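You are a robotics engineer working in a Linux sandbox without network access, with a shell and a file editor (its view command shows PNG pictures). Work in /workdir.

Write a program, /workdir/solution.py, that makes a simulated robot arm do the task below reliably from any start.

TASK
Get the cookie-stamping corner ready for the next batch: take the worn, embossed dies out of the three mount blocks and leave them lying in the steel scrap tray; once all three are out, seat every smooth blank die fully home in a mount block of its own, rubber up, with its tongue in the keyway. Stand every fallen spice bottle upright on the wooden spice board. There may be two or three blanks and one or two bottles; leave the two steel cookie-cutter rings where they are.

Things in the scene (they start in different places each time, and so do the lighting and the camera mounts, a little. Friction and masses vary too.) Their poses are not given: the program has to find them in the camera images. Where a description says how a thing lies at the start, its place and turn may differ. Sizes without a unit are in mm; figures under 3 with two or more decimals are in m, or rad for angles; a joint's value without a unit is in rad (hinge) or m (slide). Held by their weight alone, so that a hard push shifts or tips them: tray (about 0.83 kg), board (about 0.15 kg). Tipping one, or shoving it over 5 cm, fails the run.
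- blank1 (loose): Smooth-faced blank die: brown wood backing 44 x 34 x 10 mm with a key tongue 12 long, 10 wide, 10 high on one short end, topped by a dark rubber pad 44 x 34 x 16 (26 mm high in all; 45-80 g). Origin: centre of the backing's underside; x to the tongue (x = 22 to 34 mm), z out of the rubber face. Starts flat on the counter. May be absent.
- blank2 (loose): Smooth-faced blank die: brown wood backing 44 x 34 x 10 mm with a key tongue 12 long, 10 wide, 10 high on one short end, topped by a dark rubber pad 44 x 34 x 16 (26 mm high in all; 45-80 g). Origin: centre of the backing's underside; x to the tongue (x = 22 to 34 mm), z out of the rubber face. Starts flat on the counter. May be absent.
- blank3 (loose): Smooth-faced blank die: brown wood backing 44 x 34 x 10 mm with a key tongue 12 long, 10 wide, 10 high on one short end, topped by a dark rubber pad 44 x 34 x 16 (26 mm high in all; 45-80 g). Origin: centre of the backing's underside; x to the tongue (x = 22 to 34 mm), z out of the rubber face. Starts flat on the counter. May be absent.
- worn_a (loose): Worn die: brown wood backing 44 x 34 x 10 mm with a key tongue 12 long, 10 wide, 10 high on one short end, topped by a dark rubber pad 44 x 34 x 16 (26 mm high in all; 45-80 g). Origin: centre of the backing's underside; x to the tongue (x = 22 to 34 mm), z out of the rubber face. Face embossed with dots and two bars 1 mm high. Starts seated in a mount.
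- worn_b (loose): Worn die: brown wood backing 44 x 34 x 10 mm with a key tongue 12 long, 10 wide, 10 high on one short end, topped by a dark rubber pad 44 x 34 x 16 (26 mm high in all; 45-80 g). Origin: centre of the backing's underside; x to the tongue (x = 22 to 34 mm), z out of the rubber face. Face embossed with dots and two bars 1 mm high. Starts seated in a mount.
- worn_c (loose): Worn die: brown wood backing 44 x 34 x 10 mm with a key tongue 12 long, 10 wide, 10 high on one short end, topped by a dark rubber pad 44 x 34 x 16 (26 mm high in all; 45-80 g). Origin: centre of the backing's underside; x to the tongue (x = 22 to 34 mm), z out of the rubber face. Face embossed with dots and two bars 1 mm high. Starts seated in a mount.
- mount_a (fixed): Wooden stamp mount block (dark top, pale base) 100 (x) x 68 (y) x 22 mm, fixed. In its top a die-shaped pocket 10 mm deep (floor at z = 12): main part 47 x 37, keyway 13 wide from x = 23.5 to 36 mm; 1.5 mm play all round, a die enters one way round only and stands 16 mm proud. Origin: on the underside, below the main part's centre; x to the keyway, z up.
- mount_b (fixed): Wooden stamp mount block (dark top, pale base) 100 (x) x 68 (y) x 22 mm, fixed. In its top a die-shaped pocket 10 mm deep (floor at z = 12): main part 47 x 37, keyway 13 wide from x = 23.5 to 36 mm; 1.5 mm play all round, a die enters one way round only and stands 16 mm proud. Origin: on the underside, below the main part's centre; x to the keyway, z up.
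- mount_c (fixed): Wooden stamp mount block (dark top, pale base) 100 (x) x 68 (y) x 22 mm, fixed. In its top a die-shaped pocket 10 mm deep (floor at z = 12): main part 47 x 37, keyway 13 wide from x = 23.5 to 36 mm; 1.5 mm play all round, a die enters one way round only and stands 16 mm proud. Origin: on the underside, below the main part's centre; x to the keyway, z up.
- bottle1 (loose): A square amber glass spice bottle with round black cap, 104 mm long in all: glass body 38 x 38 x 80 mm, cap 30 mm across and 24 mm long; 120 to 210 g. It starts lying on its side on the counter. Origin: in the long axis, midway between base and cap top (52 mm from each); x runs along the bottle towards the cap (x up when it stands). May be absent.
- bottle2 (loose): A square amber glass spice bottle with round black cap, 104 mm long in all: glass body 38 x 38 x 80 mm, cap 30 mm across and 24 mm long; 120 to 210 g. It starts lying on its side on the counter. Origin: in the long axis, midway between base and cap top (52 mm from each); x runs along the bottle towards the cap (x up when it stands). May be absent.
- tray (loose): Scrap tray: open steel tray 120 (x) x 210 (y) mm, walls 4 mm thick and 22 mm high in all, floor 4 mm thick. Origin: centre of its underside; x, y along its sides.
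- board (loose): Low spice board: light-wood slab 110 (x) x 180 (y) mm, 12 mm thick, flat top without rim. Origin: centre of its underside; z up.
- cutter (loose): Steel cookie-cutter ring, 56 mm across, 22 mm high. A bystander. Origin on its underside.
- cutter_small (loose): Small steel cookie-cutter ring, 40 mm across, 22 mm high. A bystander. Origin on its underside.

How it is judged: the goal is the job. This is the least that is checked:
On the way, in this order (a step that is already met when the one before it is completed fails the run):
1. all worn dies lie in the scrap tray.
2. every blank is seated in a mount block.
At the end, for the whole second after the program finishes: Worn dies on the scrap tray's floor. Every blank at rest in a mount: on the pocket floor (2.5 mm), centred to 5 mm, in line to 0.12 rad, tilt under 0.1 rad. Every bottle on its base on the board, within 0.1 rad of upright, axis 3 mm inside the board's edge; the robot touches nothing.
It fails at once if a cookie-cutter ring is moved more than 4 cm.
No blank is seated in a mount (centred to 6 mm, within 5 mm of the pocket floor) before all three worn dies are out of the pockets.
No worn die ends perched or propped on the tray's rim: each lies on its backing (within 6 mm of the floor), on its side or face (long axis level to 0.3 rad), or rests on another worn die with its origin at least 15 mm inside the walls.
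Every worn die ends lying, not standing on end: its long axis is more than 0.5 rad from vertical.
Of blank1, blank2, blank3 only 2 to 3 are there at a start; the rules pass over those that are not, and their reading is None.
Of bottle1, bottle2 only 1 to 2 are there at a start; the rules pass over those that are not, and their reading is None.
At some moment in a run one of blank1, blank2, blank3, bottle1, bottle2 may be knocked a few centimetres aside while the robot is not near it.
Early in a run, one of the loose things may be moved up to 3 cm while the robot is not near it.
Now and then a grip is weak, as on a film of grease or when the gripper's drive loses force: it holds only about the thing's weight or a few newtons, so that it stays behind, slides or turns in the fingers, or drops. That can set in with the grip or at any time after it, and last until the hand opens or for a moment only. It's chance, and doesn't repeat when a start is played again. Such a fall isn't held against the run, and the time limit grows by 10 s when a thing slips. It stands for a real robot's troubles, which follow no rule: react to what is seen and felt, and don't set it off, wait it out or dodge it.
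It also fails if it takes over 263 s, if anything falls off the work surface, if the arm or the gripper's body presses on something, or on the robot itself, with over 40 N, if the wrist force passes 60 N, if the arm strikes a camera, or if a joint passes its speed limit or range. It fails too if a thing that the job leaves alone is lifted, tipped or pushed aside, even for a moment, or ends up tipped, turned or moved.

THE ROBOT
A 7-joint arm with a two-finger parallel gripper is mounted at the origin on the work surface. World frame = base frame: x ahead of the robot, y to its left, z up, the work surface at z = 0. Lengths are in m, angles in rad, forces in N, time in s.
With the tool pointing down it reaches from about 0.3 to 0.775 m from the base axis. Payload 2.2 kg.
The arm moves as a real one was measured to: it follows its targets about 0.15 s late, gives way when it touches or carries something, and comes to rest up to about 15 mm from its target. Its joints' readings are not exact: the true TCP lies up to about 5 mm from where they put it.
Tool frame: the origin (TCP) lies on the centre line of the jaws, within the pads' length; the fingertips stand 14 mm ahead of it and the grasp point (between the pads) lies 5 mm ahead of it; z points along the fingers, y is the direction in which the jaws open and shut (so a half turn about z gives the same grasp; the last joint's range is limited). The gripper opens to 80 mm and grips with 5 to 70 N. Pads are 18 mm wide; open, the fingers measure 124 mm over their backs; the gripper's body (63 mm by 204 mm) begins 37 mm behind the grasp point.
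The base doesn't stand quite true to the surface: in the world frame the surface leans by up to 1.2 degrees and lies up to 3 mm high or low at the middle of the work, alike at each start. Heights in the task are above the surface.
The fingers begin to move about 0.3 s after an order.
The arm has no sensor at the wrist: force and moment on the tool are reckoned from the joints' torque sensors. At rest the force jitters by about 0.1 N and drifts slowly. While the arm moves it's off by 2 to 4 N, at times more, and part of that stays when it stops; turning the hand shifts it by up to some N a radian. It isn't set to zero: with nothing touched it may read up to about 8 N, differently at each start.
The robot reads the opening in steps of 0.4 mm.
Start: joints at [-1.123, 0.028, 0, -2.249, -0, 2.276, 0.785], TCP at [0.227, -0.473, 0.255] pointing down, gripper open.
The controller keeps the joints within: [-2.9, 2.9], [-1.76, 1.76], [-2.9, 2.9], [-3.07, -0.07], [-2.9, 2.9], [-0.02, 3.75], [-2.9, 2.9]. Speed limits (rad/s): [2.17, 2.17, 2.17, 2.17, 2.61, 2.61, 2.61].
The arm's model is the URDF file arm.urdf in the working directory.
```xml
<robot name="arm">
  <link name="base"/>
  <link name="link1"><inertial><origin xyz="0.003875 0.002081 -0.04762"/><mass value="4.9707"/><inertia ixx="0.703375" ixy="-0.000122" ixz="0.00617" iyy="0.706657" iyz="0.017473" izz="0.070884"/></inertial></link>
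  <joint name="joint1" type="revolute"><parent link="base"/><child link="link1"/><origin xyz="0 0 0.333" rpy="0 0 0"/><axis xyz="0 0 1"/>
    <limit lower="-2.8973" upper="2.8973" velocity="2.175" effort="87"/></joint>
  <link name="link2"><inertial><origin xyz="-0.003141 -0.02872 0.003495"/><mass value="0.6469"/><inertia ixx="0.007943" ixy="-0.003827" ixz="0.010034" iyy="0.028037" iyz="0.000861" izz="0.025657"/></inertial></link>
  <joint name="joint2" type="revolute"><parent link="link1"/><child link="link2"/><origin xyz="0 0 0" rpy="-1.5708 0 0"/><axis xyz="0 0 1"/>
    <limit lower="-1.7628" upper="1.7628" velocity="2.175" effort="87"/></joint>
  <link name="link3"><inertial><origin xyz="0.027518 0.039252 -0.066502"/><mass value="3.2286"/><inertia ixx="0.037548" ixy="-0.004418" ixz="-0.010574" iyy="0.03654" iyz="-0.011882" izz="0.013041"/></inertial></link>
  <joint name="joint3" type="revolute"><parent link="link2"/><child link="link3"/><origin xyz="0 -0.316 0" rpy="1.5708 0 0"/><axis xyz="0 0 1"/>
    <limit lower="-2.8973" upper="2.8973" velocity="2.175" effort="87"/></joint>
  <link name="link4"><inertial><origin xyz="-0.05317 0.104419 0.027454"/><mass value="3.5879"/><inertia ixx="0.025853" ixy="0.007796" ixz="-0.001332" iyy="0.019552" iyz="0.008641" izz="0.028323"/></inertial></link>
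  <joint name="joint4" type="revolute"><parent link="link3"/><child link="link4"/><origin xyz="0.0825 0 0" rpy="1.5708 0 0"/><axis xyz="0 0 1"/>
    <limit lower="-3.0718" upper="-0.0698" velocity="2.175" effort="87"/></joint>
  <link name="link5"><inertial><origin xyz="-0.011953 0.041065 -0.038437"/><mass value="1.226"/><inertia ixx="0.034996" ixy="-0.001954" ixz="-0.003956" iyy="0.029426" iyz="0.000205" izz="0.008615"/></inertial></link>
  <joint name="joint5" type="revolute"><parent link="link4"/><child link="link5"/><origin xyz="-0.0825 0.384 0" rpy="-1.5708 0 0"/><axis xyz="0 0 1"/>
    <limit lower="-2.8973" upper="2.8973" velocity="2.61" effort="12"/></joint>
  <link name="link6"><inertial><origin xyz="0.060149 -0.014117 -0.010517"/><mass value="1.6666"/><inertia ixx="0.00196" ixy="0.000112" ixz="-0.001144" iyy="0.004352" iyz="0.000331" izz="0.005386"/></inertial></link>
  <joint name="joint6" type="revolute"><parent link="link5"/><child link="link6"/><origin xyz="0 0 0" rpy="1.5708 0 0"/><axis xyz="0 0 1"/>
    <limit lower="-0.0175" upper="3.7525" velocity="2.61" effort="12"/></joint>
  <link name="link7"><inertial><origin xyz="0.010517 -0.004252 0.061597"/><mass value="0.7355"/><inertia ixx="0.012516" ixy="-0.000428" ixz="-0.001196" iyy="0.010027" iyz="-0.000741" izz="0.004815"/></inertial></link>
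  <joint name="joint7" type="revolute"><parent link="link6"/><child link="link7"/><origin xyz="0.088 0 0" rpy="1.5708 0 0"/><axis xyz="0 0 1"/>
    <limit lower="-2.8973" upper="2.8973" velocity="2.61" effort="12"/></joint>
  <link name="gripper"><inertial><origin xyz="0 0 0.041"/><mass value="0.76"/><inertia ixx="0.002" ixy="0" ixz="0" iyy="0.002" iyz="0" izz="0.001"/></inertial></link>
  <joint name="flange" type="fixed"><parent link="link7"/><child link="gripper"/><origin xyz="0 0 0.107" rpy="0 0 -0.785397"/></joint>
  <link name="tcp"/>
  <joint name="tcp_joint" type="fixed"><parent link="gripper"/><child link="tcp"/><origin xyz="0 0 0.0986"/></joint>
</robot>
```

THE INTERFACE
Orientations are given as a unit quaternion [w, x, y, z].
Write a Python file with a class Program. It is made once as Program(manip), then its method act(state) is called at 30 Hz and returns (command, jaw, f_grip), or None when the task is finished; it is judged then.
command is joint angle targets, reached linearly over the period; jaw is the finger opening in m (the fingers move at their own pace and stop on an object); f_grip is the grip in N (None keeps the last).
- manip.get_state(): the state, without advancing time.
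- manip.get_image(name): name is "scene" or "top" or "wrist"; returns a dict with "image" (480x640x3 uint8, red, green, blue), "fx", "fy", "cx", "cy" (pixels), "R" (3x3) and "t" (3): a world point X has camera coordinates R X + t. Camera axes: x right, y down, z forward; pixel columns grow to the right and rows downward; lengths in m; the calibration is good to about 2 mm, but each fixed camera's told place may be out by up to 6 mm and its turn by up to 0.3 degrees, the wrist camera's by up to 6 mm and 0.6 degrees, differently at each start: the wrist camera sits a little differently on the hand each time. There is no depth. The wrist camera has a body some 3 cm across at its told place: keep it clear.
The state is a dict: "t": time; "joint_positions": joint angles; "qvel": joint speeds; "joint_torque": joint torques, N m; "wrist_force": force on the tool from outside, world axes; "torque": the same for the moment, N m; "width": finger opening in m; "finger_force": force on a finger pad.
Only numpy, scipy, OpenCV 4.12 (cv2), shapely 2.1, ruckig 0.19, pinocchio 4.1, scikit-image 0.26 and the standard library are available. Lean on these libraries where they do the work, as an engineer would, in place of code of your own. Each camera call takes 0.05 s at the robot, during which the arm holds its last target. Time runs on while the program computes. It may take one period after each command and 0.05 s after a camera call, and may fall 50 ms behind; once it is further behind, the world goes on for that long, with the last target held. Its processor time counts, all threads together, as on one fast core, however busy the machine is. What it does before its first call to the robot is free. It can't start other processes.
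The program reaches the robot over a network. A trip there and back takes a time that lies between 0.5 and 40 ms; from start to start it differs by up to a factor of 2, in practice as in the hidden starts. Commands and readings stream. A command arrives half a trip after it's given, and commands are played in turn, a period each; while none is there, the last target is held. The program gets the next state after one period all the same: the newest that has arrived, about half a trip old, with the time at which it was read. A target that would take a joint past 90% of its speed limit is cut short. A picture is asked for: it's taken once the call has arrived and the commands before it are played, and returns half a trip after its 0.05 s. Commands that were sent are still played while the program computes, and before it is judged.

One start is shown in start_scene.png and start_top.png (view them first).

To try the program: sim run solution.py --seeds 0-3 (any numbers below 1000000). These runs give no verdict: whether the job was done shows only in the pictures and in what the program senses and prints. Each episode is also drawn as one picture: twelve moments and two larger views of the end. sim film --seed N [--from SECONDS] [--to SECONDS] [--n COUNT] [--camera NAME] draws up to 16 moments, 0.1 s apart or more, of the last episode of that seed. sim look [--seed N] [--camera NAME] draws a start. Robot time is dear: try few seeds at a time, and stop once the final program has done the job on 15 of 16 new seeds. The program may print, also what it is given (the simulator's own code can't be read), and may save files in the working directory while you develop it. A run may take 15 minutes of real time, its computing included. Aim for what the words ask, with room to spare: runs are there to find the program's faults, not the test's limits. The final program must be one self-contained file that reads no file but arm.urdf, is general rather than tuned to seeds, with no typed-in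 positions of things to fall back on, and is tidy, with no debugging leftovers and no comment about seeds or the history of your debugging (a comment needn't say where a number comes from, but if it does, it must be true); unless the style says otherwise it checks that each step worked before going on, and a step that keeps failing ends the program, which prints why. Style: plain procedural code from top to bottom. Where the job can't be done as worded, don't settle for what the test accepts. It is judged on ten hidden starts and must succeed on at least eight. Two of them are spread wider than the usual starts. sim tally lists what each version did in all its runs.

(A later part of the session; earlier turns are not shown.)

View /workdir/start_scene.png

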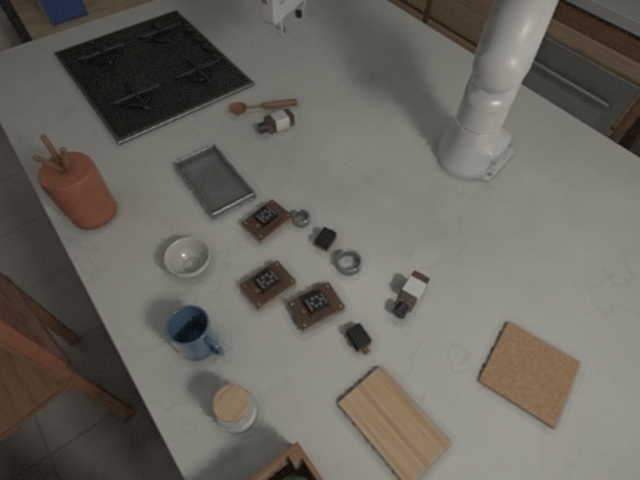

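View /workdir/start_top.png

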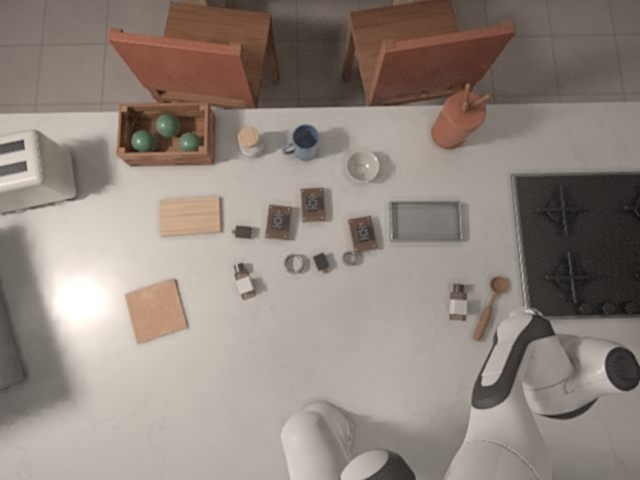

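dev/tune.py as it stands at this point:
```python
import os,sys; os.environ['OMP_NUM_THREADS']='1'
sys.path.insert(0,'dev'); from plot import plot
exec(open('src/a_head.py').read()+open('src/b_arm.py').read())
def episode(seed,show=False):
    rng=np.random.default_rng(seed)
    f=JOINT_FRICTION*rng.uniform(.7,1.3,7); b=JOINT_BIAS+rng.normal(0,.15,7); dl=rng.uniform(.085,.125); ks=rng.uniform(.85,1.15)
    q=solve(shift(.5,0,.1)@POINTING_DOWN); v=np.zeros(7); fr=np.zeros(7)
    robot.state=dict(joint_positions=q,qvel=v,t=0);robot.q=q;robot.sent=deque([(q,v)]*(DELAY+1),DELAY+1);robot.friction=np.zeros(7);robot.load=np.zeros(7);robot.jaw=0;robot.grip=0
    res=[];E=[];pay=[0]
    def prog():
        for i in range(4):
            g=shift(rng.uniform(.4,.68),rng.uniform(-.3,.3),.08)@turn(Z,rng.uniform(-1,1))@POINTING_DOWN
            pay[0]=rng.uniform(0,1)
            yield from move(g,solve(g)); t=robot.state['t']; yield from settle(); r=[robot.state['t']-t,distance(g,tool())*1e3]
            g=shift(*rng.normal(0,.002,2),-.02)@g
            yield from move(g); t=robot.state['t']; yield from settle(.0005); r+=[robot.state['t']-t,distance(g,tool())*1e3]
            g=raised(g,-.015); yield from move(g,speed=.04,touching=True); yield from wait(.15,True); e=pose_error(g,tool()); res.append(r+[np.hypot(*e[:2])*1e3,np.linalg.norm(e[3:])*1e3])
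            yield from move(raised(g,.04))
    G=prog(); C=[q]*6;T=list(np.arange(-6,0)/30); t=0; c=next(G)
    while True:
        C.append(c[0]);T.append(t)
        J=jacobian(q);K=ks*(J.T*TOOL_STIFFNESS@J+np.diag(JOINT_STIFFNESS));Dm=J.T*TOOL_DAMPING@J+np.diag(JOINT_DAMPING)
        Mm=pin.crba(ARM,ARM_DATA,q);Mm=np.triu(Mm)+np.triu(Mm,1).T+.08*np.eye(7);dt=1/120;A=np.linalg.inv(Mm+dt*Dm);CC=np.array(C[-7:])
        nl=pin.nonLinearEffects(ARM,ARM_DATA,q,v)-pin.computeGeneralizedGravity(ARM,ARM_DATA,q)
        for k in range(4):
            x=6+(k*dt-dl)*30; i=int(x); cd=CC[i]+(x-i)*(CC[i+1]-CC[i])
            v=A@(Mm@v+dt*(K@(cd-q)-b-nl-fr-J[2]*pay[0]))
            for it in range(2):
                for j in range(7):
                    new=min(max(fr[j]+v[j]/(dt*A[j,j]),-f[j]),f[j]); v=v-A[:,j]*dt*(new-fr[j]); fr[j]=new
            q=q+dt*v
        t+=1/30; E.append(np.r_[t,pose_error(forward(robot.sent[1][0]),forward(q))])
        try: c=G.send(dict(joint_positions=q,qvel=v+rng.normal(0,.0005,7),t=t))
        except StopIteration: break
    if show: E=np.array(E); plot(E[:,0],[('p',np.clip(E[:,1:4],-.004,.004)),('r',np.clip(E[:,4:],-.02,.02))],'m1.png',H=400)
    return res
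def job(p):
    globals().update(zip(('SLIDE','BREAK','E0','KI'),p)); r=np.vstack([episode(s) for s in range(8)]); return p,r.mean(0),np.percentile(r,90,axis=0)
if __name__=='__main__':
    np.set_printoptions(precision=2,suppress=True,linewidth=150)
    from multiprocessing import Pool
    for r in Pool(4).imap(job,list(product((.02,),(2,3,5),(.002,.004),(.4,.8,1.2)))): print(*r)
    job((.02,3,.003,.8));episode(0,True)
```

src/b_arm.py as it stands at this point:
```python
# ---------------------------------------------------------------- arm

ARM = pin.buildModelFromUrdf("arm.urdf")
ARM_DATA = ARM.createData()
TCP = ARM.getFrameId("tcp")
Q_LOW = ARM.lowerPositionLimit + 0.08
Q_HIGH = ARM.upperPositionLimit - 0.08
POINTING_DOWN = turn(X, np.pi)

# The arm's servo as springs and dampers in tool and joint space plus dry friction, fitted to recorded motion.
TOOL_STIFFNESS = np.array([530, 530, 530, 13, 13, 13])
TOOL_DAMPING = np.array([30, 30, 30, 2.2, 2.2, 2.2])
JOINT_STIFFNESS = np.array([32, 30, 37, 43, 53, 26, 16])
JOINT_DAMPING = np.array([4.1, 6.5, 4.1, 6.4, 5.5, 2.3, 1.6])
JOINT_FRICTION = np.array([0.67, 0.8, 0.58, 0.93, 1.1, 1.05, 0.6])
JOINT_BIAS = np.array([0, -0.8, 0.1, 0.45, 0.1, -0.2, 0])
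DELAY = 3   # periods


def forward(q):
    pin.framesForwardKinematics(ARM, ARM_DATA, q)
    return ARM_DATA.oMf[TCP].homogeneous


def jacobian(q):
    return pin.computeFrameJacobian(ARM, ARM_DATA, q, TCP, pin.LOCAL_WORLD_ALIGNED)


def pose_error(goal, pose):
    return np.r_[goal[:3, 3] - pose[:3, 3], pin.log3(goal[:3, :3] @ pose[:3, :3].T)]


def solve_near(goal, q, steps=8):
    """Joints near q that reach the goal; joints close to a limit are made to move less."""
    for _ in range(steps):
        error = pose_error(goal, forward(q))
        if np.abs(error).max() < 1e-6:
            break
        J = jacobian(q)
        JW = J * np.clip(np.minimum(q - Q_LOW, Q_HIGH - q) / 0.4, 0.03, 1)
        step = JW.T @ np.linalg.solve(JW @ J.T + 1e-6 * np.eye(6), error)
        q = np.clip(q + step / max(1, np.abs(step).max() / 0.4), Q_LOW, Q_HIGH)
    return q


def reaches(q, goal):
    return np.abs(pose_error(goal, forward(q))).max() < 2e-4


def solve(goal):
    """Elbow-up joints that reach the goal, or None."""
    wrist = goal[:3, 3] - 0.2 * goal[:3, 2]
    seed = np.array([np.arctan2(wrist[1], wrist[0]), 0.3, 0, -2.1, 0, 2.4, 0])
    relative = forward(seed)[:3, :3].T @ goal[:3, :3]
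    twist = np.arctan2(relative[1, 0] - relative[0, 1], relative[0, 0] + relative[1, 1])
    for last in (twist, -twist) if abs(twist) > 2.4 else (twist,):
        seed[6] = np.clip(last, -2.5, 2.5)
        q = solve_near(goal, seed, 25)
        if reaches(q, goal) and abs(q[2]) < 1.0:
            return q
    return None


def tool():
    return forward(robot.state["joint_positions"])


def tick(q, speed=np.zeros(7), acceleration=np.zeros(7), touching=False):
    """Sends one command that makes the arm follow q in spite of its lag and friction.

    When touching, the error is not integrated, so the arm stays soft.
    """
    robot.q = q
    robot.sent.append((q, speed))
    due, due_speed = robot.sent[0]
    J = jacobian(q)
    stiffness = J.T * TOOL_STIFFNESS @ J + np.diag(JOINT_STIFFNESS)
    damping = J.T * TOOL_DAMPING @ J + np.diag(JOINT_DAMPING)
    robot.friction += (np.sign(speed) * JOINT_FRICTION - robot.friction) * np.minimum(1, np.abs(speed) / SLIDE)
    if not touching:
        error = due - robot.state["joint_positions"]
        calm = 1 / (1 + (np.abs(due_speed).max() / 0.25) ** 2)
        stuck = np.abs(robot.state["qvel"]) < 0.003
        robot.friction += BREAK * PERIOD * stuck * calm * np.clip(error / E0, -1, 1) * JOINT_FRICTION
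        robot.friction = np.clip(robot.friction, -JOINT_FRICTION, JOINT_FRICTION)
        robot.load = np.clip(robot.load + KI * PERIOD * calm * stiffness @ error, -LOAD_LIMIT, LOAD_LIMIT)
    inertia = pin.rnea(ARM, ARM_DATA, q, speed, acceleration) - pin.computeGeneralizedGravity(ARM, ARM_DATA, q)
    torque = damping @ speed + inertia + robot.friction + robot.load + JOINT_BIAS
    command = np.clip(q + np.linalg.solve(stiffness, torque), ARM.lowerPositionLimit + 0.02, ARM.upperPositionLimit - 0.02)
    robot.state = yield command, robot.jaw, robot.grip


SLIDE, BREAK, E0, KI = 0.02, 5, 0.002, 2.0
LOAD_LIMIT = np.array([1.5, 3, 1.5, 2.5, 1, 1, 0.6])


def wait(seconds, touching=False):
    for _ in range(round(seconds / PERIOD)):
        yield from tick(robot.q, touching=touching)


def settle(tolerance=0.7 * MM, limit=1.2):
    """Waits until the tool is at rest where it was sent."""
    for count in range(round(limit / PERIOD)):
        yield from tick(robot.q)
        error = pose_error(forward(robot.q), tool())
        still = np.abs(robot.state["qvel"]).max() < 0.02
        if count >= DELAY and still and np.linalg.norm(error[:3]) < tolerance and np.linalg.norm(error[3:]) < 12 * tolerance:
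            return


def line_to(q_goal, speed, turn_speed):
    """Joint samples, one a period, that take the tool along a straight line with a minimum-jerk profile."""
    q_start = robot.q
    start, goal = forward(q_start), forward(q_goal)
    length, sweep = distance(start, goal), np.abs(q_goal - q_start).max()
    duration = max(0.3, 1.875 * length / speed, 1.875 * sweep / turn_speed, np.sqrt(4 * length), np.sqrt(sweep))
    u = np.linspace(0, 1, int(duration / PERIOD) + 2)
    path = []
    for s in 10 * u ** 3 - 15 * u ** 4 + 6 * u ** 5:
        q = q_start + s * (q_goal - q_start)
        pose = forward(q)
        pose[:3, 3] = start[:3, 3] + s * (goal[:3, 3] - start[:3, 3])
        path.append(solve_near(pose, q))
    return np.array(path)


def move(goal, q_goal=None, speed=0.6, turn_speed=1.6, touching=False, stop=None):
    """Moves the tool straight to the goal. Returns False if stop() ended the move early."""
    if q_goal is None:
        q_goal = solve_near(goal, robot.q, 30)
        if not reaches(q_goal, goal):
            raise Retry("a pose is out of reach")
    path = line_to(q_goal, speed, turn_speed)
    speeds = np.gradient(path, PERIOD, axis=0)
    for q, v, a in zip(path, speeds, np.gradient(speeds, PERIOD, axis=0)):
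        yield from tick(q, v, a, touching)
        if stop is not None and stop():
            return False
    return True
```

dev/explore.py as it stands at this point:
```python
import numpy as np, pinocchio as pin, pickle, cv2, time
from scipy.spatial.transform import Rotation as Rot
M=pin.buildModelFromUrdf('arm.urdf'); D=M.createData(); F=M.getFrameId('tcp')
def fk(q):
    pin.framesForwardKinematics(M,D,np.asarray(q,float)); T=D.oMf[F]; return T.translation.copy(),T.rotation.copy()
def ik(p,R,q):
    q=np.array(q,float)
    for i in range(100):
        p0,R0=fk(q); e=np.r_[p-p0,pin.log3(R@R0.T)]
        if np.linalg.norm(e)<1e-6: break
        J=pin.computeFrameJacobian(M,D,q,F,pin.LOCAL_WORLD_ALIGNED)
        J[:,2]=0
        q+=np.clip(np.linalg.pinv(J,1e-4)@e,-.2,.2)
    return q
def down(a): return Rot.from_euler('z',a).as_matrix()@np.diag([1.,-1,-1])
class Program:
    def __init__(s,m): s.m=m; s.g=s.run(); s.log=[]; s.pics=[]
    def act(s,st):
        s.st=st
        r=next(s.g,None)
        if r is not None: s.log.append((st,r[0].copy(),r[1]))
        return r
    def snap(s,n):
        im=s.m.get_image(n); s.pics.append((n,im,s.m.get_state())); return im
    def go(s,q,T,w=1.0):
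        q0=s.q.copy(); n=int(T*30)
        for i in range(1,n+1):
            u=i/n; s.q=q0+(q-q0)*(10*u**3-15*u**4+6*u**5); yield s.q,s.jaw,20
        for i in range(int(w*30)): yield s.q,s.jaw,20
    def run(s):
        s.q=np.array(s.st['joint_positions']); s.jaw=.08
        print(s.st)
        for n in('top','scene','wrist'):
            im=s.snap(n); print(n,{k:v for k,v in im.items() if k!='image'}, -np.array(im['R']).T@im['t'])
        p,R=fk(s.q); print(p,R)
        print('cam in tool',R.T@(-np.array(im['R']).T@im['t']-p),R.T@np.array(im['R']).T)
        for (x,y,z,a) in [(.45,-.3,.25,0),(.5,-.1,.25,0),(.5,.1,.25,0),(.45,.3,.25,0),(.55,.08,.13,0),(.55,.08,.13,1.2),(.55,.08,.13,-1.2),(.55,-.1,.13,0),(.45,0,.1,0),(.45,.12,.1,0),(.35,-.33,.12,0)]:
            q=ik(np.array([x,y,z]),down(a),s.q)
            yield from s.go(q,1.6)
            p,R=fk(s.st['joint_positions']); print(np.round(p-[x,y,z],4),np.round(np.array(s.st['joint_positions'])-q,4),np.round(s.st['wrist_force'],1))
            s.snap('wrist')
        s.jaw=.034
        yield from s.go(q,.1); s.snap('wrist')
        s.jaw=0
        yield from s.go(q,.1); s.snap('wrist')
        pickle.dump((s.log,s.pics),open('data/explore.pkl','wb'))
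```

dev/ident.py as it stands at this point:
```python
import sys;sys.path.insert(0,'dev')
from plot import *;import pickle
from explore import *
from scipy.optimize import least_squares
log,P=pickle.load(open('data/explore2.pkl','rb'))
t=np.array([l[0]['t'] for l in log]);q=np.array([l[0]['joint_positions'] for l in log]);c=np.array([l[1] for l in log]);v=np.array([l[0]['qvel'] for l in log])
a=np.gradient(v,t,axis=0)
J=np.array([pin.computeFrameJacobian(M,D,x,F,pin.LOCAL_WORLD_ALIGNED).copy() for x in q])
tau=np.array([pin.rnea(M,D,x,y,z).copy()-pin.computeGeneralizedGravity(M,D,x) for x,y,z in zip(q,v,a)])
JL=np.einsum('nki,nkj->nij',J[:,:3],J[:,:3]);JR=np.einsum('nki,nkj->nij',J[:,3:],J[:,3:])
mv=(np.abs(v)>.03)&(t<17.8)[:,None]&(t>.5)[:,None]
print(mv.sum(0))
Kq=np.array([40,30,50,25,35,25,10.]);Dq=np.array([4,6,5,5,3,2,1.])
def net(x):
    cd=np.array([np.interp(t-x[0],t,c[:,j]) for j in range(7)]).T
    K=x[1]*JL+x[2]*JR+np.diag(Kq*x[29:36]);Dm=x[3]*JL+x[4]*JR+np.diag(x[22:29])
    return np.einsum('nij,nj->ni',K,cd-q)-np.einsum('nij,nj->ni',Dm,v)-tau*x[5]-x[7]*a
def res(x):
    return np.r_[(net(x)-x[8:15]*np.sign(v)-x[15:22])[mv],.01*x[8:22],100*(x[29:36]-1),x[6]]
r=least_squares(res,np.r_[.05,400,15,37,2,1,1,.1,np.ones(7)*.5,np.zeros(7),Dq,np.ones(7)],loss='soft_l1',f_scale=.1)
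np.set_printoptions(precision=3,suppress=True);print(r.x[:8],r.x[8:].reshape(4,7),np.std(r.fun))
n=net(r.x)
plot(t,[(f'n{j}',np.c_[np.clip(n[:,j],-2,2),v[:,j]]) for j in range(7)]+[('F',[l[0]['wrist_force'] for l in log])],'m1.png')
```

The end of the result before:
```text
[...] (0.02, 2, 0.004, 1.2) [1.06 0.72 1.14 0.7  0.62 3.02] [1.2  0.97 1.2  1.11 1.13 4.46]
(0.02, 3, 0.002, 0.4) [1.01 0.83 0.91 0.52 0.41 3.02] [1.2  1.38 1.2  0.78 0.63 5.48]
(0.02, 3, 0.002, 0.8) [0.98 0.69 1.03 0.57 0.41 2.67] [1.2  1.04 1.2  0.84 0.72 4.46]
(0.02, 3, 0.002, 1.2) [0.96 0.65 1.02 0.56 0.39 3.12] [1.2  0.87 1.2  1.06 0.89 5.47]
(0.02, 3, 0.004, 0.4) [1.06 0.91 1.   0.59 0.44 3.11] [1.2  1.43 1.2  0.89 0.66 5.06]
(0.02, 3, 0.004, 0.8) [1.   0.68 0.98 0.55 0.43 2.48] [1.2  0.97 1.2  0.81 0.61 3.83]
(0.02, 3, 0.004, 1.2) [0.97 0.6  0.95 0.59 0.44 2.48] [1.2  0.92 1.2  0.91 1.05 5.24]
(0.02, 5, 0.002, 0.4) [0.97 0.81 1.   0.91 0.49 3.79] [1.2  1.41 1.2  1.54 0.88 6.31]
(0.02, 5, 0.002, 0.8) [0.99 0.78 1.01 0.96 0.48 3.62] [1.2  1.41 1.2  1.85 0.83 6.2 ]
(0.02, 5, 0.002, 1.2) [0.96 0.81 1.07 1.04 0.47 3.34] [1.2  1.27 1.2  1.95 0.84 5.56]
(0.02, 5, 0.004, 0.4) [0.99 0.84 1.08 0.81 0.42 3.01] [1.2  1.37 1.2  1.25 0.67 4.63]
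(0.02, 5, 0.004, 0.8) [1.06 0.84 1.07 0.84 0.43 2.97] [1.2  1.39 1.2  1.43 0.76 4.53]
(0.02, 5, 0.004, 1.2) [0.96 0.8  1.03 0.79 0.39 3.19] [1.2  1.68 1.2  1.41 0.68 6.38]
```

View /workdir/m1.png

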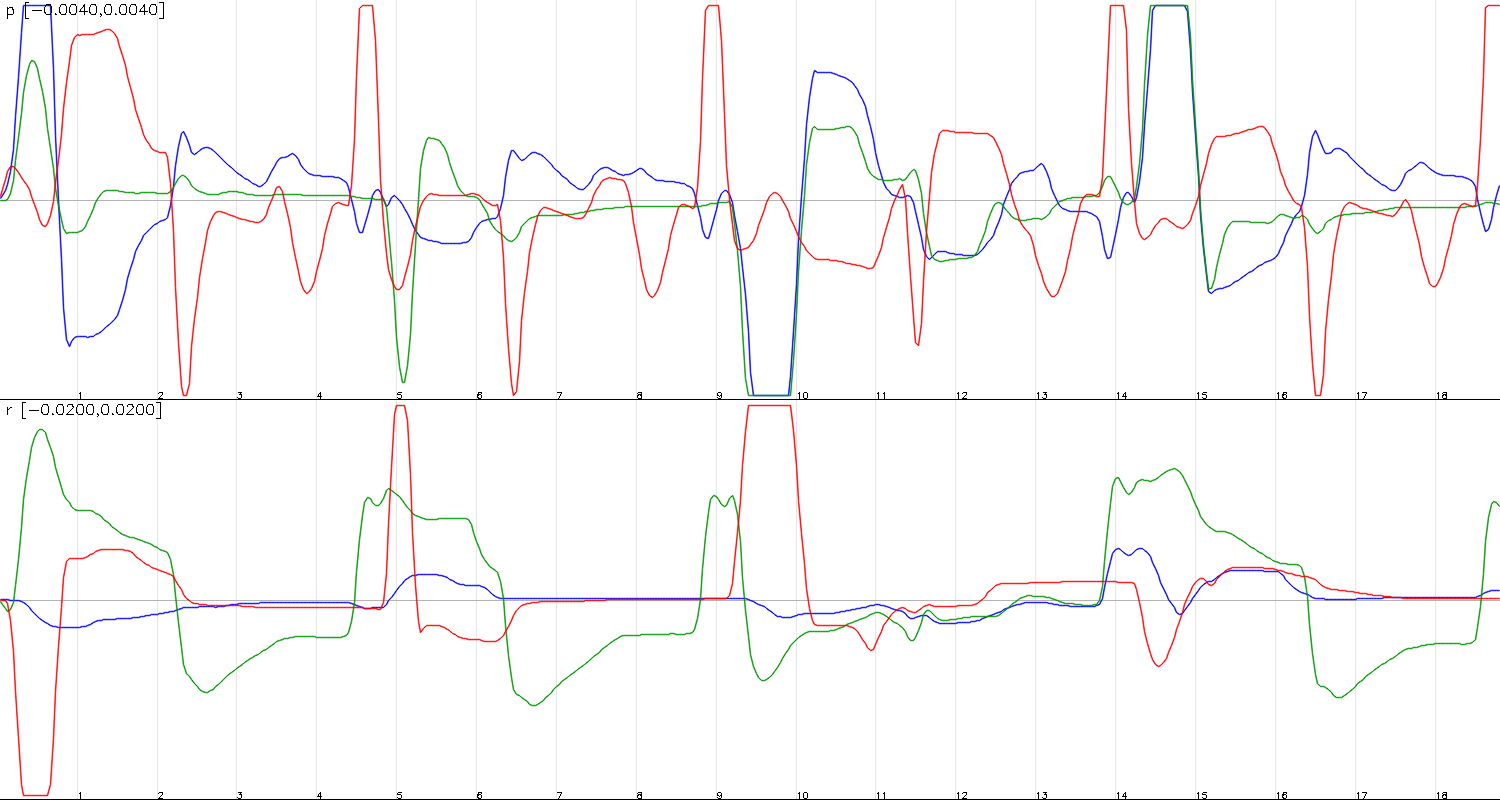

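```bash
cd /workdir; python - <<'EOF'
s=open('src/b_arm.py').read()
s=s.replace("SLIDE, BREAK, E0, KI = 0.02, 5, 0.002, 2.0\nLOAD_LIMIT = np.array([1.5, 3, 1.5, 2.5, 1, 1, 0.6])\n\n\n","")
s=s.replace("DELAY = 3 ","LOAD_LIMIT = np.array([1.5, 3, 1.5, 2.5, 1, 1, 0.6])\nDELAY = 3 ")
s=s.replace("/ SLIDE","/ 0.02").replace("BREAK *","3 *").replace("/ E0","/ 0.003").replace("KI * ","")
open('src/b_arm.py','w').write(s)
EOF
cat > src/c_models.py <<'EOF'
# ---------------------------------------------------------------- solid models

# Looks relative to the counter: log brightness and warmth (log of red over blue). Steel mirrors its surroundings.
LOOKS = {"counter": (0, 0), "rubber": (-1.3, 0), "emboss": (-0.4, 0), "backing": (-0.5, 0.7), "walnut": (-0.9, 0.35),
         "beech": (-0.15, 0.5), "brass": (-0.1, 0.8), "amber": (-0.7, 0.6), "label": (0.05, 0), "cap": (-1.0, 0),
         "steel": (np.nan, np.nan)}


def block(material, x, y, z):
    return material, np.array(list(product(x, y, z))) * MM


def disc(material, radius, z, centre=(0, 0), sides=12):
    angles = np.arange(sides) * 2 * np.pi / sides
    rim = [(centre[0] + radius * np.cos(a), centre[1] + radius * np.sin(a), h) for a in angles for h in z]
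    return material, np.array(rim) * MM


def solid(parts, spacing):
    """A model made of convex parts: their planes, and points along their edges about spacing mm apart."""
    planes, points, tangents = [], [], []
    for _, corners in parts:
        faces = np.unique(ConvexHull(corners).equations.round(7) + 0.0, axis=0)
        planes.append(faces)
        on_face = (np.abs(corners @ faces[:, :3].T + faces[:, 3]) < 1e-6).astype(int)
        for i, j in zip(*np.nonzero(np.triu(on_face @ on_face.T == 2, 1))):
            edge = corners[j] - corners[i]
            count = max(1, round(np.linalg.norm(edge) / (spacing * MM)))
            points += [corners[i] + edge * (k + 0.5) / count for k in range(count)]
            tangents += [edge / np.linalg.norm(edge)] * count
    return SimpleNamespace(planes=np.vstack(planes), first=np.cumsum([0] + [len(p) for p in planes[:-1]]),
                           looks=np.array([LOOKS[m] for m, _ in parts] + [LOOKS["counter"]], float),
                           corners=np.vstack([c for _, c in parts]), points=np.array(points), tangents=np.array(tangents))


def gap_to(model, points):
    """Signed distance from points in the model's frame to its surface, understated near its corners."""
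    heights = points @ model.planes[:, :3].T + model.planes[:, 3]
    return np.maximum.reduceat(heights, model.first, axis=1).min(axis=1)


def cast(model, origin, rays):
    """For each ray, how far along it the model is hit and which part that is (-1 for none)."""
    slope = rays @ model.planes[:, :3].T
    slope[slope == 0] = 1e-12
    along = -(model.planes[:, :3] @ origin + model.planes[:, 3]) / slope
    enter = np.maximum.reduceat(np.where(slope < 0, along, 0), model.first, axis=1)
    leave = np.minimum.reduceat(np.where(slope > 0, along, np.inf), model.first, axis=1)
    enter[enter > leave] = np.inf
    nearest = enter.min(axis=1)
    return nearest, np.where(np.isfinite(nearest), enter.argmin(axis=1), -1)


DIE_PARTS = [block("rubber", (-22, 22), (-17, 17), (10, 26)), block("backing", (-22, 22), (-17, 17), (0, 10)),
             block("backing", (22, 34), (-5, 5), (0, 10))]
EMBOSSING = ([block("emboss", (x - 1.5, x + 1.5), (-13, 13), (26, 27)) for x in (-17, 17)]
             + [disc("emboss", 3, (26, 27), (9.5 * np.cos(a), 9.5 * np.sin(a)), 8) for a in np.arange(6) * np.pi / 3])
MOUNT_PARTS = ([block("beech", (-50, 50), (-34, 34), (0, 12)), block("walnut", (-50, -23.5), (-34, 34), (12, 22)),
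                block("walnut", (36, 50), (-34, 34), (12, 22))]
               + [block("walnut", (-23.5, 23.5), (18.5 * s, 34 * s), (12, 22)) for s in (-1, 1)]
               + [block("walnut", (23.5, 36), (6.5 * s, 34 * s), (12, 22)) for s in (-1, 1)]
               + [disc("brass", 3, (22, 22.4), centre) for centre in product((-42, 42), (-26, 26))])
SEAT = shift(z=12 * MM)   # a seated die in its mount's frame


def lifted(parts, height):
    return [(material, corners + height * MM * Z) for material, corners in parts]


MODELS = {
    "blank": solid(DIE_PARTS, 2),
    "worn": solid(DIE_PARTS + EMBOSSING, 2.5),
    "mount": solid(MOUNT_PARTS, 4),
    "loaded mount": solid(MOUNT_PARTS + lifted(DIE_PARTS + EMBOSSING, 12), 4),
    "bottle": solid([block("amber", (-52, -38), (-19, 19), (-19, 19)), block("label", (-38, 8), (-19.3, 19.3), (-19.3, 19.3)),
                     block("amber", (8, 28), (-19, 19), (-19, 19)), ("cap", disc("cap", 15, (28, 52), sides=20)[1][:, ::-1])], 3),
    "board": solid([block("beech", (-55, 55), (-90, 90), (0, 12))], 5),
    "tray": solid([block("steel", (-56, 56), (-101, 101), (0, 4))]
                  + [block("steel", (56 * s, 60 * s), (-105, 105), (0, 22)) for s in (-1, 1)]
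                  + [block("steel", (-56, 56), (101 * s, 105 * s), (0, 22)) for s in (-1, 1)], 8),
    "ring": solid([disc("steel", 28, (0, 22), sides=24)], 8),
    "small ring": solid([disc("steel", 20, (0, 22), sides=24)], 8),
}


def finger_parts(width):
    """The pad, the tip behind it and the shank of both fingers, in the tool frame."""
    parts = []
    for side in (-1, 1):
        pad, tip, back, root = side * (width / MM / 2 + np.array([0, 7.6, 12.5, 24]))
        shank = np.vstack([block("label", (-9, 9), (tip, back), (-3.3,))[1],
                           block("label", (-10.5, 10.5), (tip, root), (-32,))[1]])
        parts += [block("rubber", (-8.7, 8.7), (pad, tip), (-3.3, 14)), block("label", (-8.7, 8.7), (tip, back), (-3.3, 14)),
                  ("label", shank)]
    return parts


EOF
cat > src/d_fit.py <<'EOF'
# ---------------------------------------------------------------- fitting models to pictures

def to_picture(shot, pose):
    """Log brightness and warmth of a camera image, with the camera's pose in the world."""
    logs = np.log(cv2.GaussianBlur(shot["image"].astype(np.float32), (0, 0), 0.8) + 12)
    return SimpleNamespace(channels=np.dstack([logs.mean(axis=2), logs[..., 0] - logs[..., 2]]), pose=pose, blockers=[],
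                           focal=np.array([shot["fx"], shot["fy"]]), centre=np.array([shot["cx"], shot["cy"]]))


def told_pose(shot):
    view = np.eye(4)
    view[:3, :3], view[:3, 3] = shot["R"], shot["t"]
    return inverse(view)


def wrist_picture(*blockers):
    """A wrist picture in which edges hidden by the fingers or by the given (model, pose) pairs are passed over."""
    shot = robot.manip.get_image("wrist")
    hand = told_pose(shot) @ inverse(robot.told_camera)
    picture = to_picture(shot, hand @ robot.camera)
    picture.hand = hand
    picture.blockers = [(solid(finger_parts(robot.state["width"]), 50), hand), *blockers]
    return picture


def project(picture, points):
    """Pixels of points given in the camera's frame."""
    return points[..., :2] / np.maximum(points[..., 2:], 0.01) * picture.focal + picture.centre


def visible_edges(picture, model, pose, border=4):
    """The model's edge points that should show, their normals in the image and the change of looks across them."""
    to_camera = inverse(picture.pose) @ pose
    to_model = inverse(to_camera)
    seen = apply(to_camera, model.points)
    pixels = project(picture, seen)
    along = project(picture, seen + 1e-4 * model.tangents @ to_camera[:3, :3].T) - pixels
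    normals = along[:, ::-1] * (1, -1) / (np.linalg.norm(along, axis=1, keepdims=True) + 1e-12)
    keep = np.all((pixels > border) & (pixels < (639 - border, 479 - border)), axis=1) & (seen[:, 2] > 0.02)
    keep &= cast(model, to_model[:3, 3], seen @ to_model[:3, :3].T)[0] > 0.997
    points, pixels, normals, depth = model.points[keep], pixels[keep], normals[keep], seen[keep, 2]

    def hits(other, other_pose, offset):
        camera = inverse(other_pose) @ picture.pose
        rays = np.c_[(pixels + offset * normals - picture.centre) / picture.focal, np.ones(len(pixels))]
        return cast(other, camera[:3, 3], rays @ camera[:3, :3].T)

    change = model.looks[hits(model, pose, 1.0)[1]] - model.looks[hits(model, pose, -1.0)[1]]
    keep = ~(np.linalg.norm(change, axis=1) < 0.25)
    for (other, other_pose), offset in product(picture.blockers, (-4, 4)):
        keep &= hits(other, other_pose, offset)[0] > depth + 3 * MM
    return points[keep], normals[keep], change[keep] / np.linalg.norm(change[keep], axis=1, keepdims=True)


def edge_strength(steps, change):
    """How strongly steps in the two channels look like the expected change; any step does where that is unknown."""
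    return np.where(np.isnan(change[..., 0]), np.abs(steps[..., 0]), (steps * change).sum(axis=-1))


def find_edges(picture, pixels, normals, change, reach):
    """Offset in pixels along each normal to the best matching edge, and its strength."""
    offsets = np.arange(-reach - 2, reach + 3.0)
    line = pixels[:, None] + offsets[:, None] * normals[:, None]
    beside = normals[:, None, ::-1] * (1, -1)
    profile = sum(cv2.remap(picture.channels, (line + k * beside).astype(np.float32), None, cv2.INTER_LINEAR,
                            borderMode=cv2.BORDER_REPLICATE) for k in (-1.5, 0, 1.5)) / 3
    strength = edge_strength(profile[:, 2:] - profile[:, :-2], change[:, None])
    before, middle, after = strength[:, :-2], strength[:, 1:-1], strength[:, 2:]
    peaks = np.where((middle >= before) & (middle > after), np.maximum(middle, 0), 0)
    best = np.arange(len(pixels)), (np.sqrt(peaks) * np.exp(-0.7 * (offsets[2:-2] / reach) ** 2)).argmax(axis=1)
    bend = np.minimum(before[best] - 2 * middle[best] + after[best], -1e-6)
    return offsets[2:-2][best[1]] + np.clip(0.5 * (before[best] - after[best]) / bend, -0.5, 0.5), peaks[best]


def fit(picture, model, pose, freedom, reaches=(10, 6, 4, 3, 3), frame=np.eye(4)):
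    """Refines a pose against the picture. Returns it with the share of the expected edges that were found.

    freedom gives the spread of the first guess in shift along and turn about the axes of frame.
    """
    moved = np.zeros(6)
    for reach in reaches:
        points, normals, change = visible_edges(picture, model, pose)
        if len(points) < 15:
            return pose, 0.0
        view = inverse(picture.pose)
        arms = points @ pose[:3, :3].T
        seen = apply(view, arms + pose[:3, 3])
        offsets, strength = find_edges(picture, project(picture, seen), normals, change, reach)
        scaled = normals * picture.focal / seen[:, 2:]
        pull = np.c_[scaled, -(scaled * seen[:, :2]).sum(axis=1) / seen[:, 2]] @ view[:3, :3]
        J = np.c_[pull @ frame[:3, :3], np.cross(arms, pull) @ frame[:3, :3]] * freedom
        step = np.zeros(6)
        for _ in range(5):
            weight = 0.3 * np.clip(strength / 0.12, 0, 1) / (1 + ((offsets - J @ step) / (0.3 * reach)) ** 2) ** 2
            step = np.linalg.solve(J.T * weight @ J + np.eye(6), J.T * weight @ offsets - moved)
        moved += step
        change_of_pose = (step * freedom).reshape(2, 3) @ frame[:3, :3].T
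        place = pose[:3, 3] + change_of_pose[0]
        pose = turn(change_of_pose[1]) @ pose
        pose[:3, 3] = place
    return pose, np.mean(np.clip(strength / 0.06, 0, 1) * (np.abs(offsets - J @ step) < 1.5))


def search(picture, model, poses, shifts, count=3):
    """The few best matches among the given poses, each tried at all the given shifts."""
    small = cv2.pyrDown(cv2.pyrDown(picture.channels))
    slopes = np.stack([cv2.Sobel(small, cv2.CV_32F, dx, 1 - dx, scale=0.25) for dx in (1, 0)], axis=2)
    slopes = np.pad(slopes, ((1, 1), (1, 1), (0, 0), (0, 0))).reshape(-1, 2, 2)
    view = inverse(picture.pose)
    matches = []
    for pose in poses:
        points, normals, change = visible_edges(picture, model, pose, border=-60)
        if len(points) < 15:
            continue
        some = np.linspace(0, len(points) - 1, 70).astype(int)
        pixels = project(picture, apply(view @ pose, points[some]) + (shifts @ view[:3, :3].T)[:, None])
        cells = np.clip(pixels / 4 + 1.5, 0, (161, 121)).astype(int)
        slope = slopes[cells[..., 1] * 162 + cells[..., 0]]
        steps = slope[..., 0, :] * normals[some, :1] + slope[..., 1, :] * normals[some, 1:]
        scores = np.clip(edge_strength(steps, change[some]), -0.1, 0.25).mean(axis=1)
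        matches.append((scores.max(), shift(*shifts[scores.argmax()]) @ pose))
    return [pose for _, pose in sorted(matches, key=lambda match: -match[0])[:count]]


def grid(spread, step, first=X, second=Y):
    ticks = np.arange(-spread, spread + step / 2, step)
    return np.array([a * first + b * second for a, b in product(ticks, ticks)])


def spun(pose, angles, axis=Z):
    """The pose turned about a world axis through its own origin, by each of the angles."""
    place = shift(*pose[:3, 3])
    return [place @ turn(axis, angle) @ inverse(place) @ pose for angle in angles]


def best_fit(picture, model, poses, freedom, frame=np.eye(4)):
    return max([fit(picture, model, pose, freedom, frame=frame) for pose in poses], key=lambda result: result[1],
               default=(None, 0.0))


EOF
cat > dev/viz.py <<'EOF'
def draw(img,picture,model,pose,col=(0,255,0),k=2):
    pts,n,c=visible_edges(picture,model,pose)
    for u in project(picture,apply(inverse(picture.pose)@pose,pts)):
        cv2.circle(img,(int(round((u[0]+.5)*k-.5)),int(round((u[1]+.5)*k-.5))),1,col,-1)
def big(shot,k=2): return cv2.resize((255*(shot['image'][:,:,::-1]/255.)**.7).astype(np.uint8),None,fx=k,fy=k,interpolation=cv2.INTER_CUBIC)
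def desc(p): return np.r_[p[:3,3]*1e3,Rotation.from_matrix(p[:3,:3]).as_euler('xyz')*1e3].round(1)
np.set_printoptions(precision=2,suppress=True,linewidth=170)
EOF
cat > dev/t1.py <<'EOF'
import pickle,time
for f in 'src/a_head src/b_arm src/c_models src/d_fit dev/viz'.split(): exec(open(f+'.py').read())
log,P=pickle.load(open('data/explore.pkl','rb'));l2,P2=pickle.load(open('data/explore2.pkl','rb'))
told=inverse(forward(P[2][2]['joint_positions']))@told_pose(P[2][1]); print(desc(told))
out=[]
for p,w in((P[2],.08),(P[-3],.08),(P[-2],.034),(P[-1],0.0001),(P2[2],.08),(P2[3],.0001)):
    pic=to_picture(p[1],told); m=solid(finger_parts(w),1)
    g=search(pic,m,[shift(z=z) for z in np.arange(-6,7,2)*MM],grid(.008,.0005))
    pose,s=best_fit(pic,m,g,np.array([.005]*3+[1e-5]*3)); print(desc(pose),s)
    im=big(p[1]);draw(im,pic,m,pose);out.append(im[700:])
cv2.imwrite('m1.png',np.vstack(out))
cam=inverse(pose0:=shift(*[0,0,0]))@told
out=[]
FR=np.array([.01,.01,.01,.02,.02,.2])
for i,k,g in[(7,'loaded mount',shift(.565,-.01,0)@turn(Z,.3)),(10,'loaded mount',shift(.565,-.01,0)@turn(Z,.3)),(7,'blank',shift(.49,.125,0)),(12,'blank',shift(.49,.125,0)),(13,'bottle',shift(.38,-.36,.019)),(4,'tray',shift(.6,-.32,0))]:
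    p=P[i+ (i<13)*0]; pic=to_picture(p[1],told_pose(p[1])); pic.blockers=[(solid(finger_parts(.08),50),told_pose(p[1])@inverse(told))]
    t=time.time();c=search(pic,MODELS[k],spun(g,np.arange(0,6.28,.2)),grid(.04,.003));t1=time.time()
    pose,s=best_fit(pic,MODELS[k],c,FR);print(k,desc(pose),s,t1-t,time.time()-t1)
    im=big(p[1]);draw(im,pic,MODELS[k],pose);u=project(pic,apply(inverse(pic.pose),pose[:3,3]))*2
    x,y=np.clip(u-(300,300),0,(680,360)).astype(int);out.append(im[y:y+600,x:x+600])
cv2.imwrite('m2.png',np.vstack([np.hstack(out[:3]),np.hstack(out[3:])]))
EOF
python dev/t1.py
```

View /workdir/m1.png

View /workdir/m2.png

```text
[  66.7   22.3  -78.7 -321.9    0.2 1570.2]
[-2.9 -3.8 -2.8  0.   0.  -0. ] 0.6452453252528044
[-8.9 -2.1  4.1 -0.  -0.   0. ] 0.5081685384114583
[-2.4 -3.9 -2.8  0.   0.  -0. ] 0.6378695214236224
[-2.  -2.  -7.2  0.   0.  -0. ] 0.7153255239648012
[-3.8  0.8 -1.1 -0.   0.   0. ] 0.6127740089920745
[-3.3  2.6 -6.6 -0.  -0.   0. ] 0.7181245657113883
loaded mount [564.4 -16.3  -0.9 -19.5  14.1 336.5] 0.5699788421503347 0.30377984046936035 0.08960747718811035
loaded mount [  562.1   -15.7     0.1    28.     -8.  -2806.7] 0.6851183314398437 0.2944164276123047 0.08078885078430176
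blank [  494.3   123.5    -2.5    13.9    -5.  -1945.4] 0.9407245204458832 0.16175603866577148 0.017883777618408203
blank [  494.    126.2    -1.9   -59.6   -13.4 -1938.8] 0.8572191853378067 0.16200613975524902 0.018846750259399414
bottle [ 373.9 -354.4   19.8  -11.    -1.3 -820.3] 0.5705540019852751 0.17343664169311523 0.02406764030456543
tray [ 602.5 -288.9    1.4    0.9   -1.5 1625.6] 0.48366939778230633 0.16132378578186035 0.016912221908569336
```

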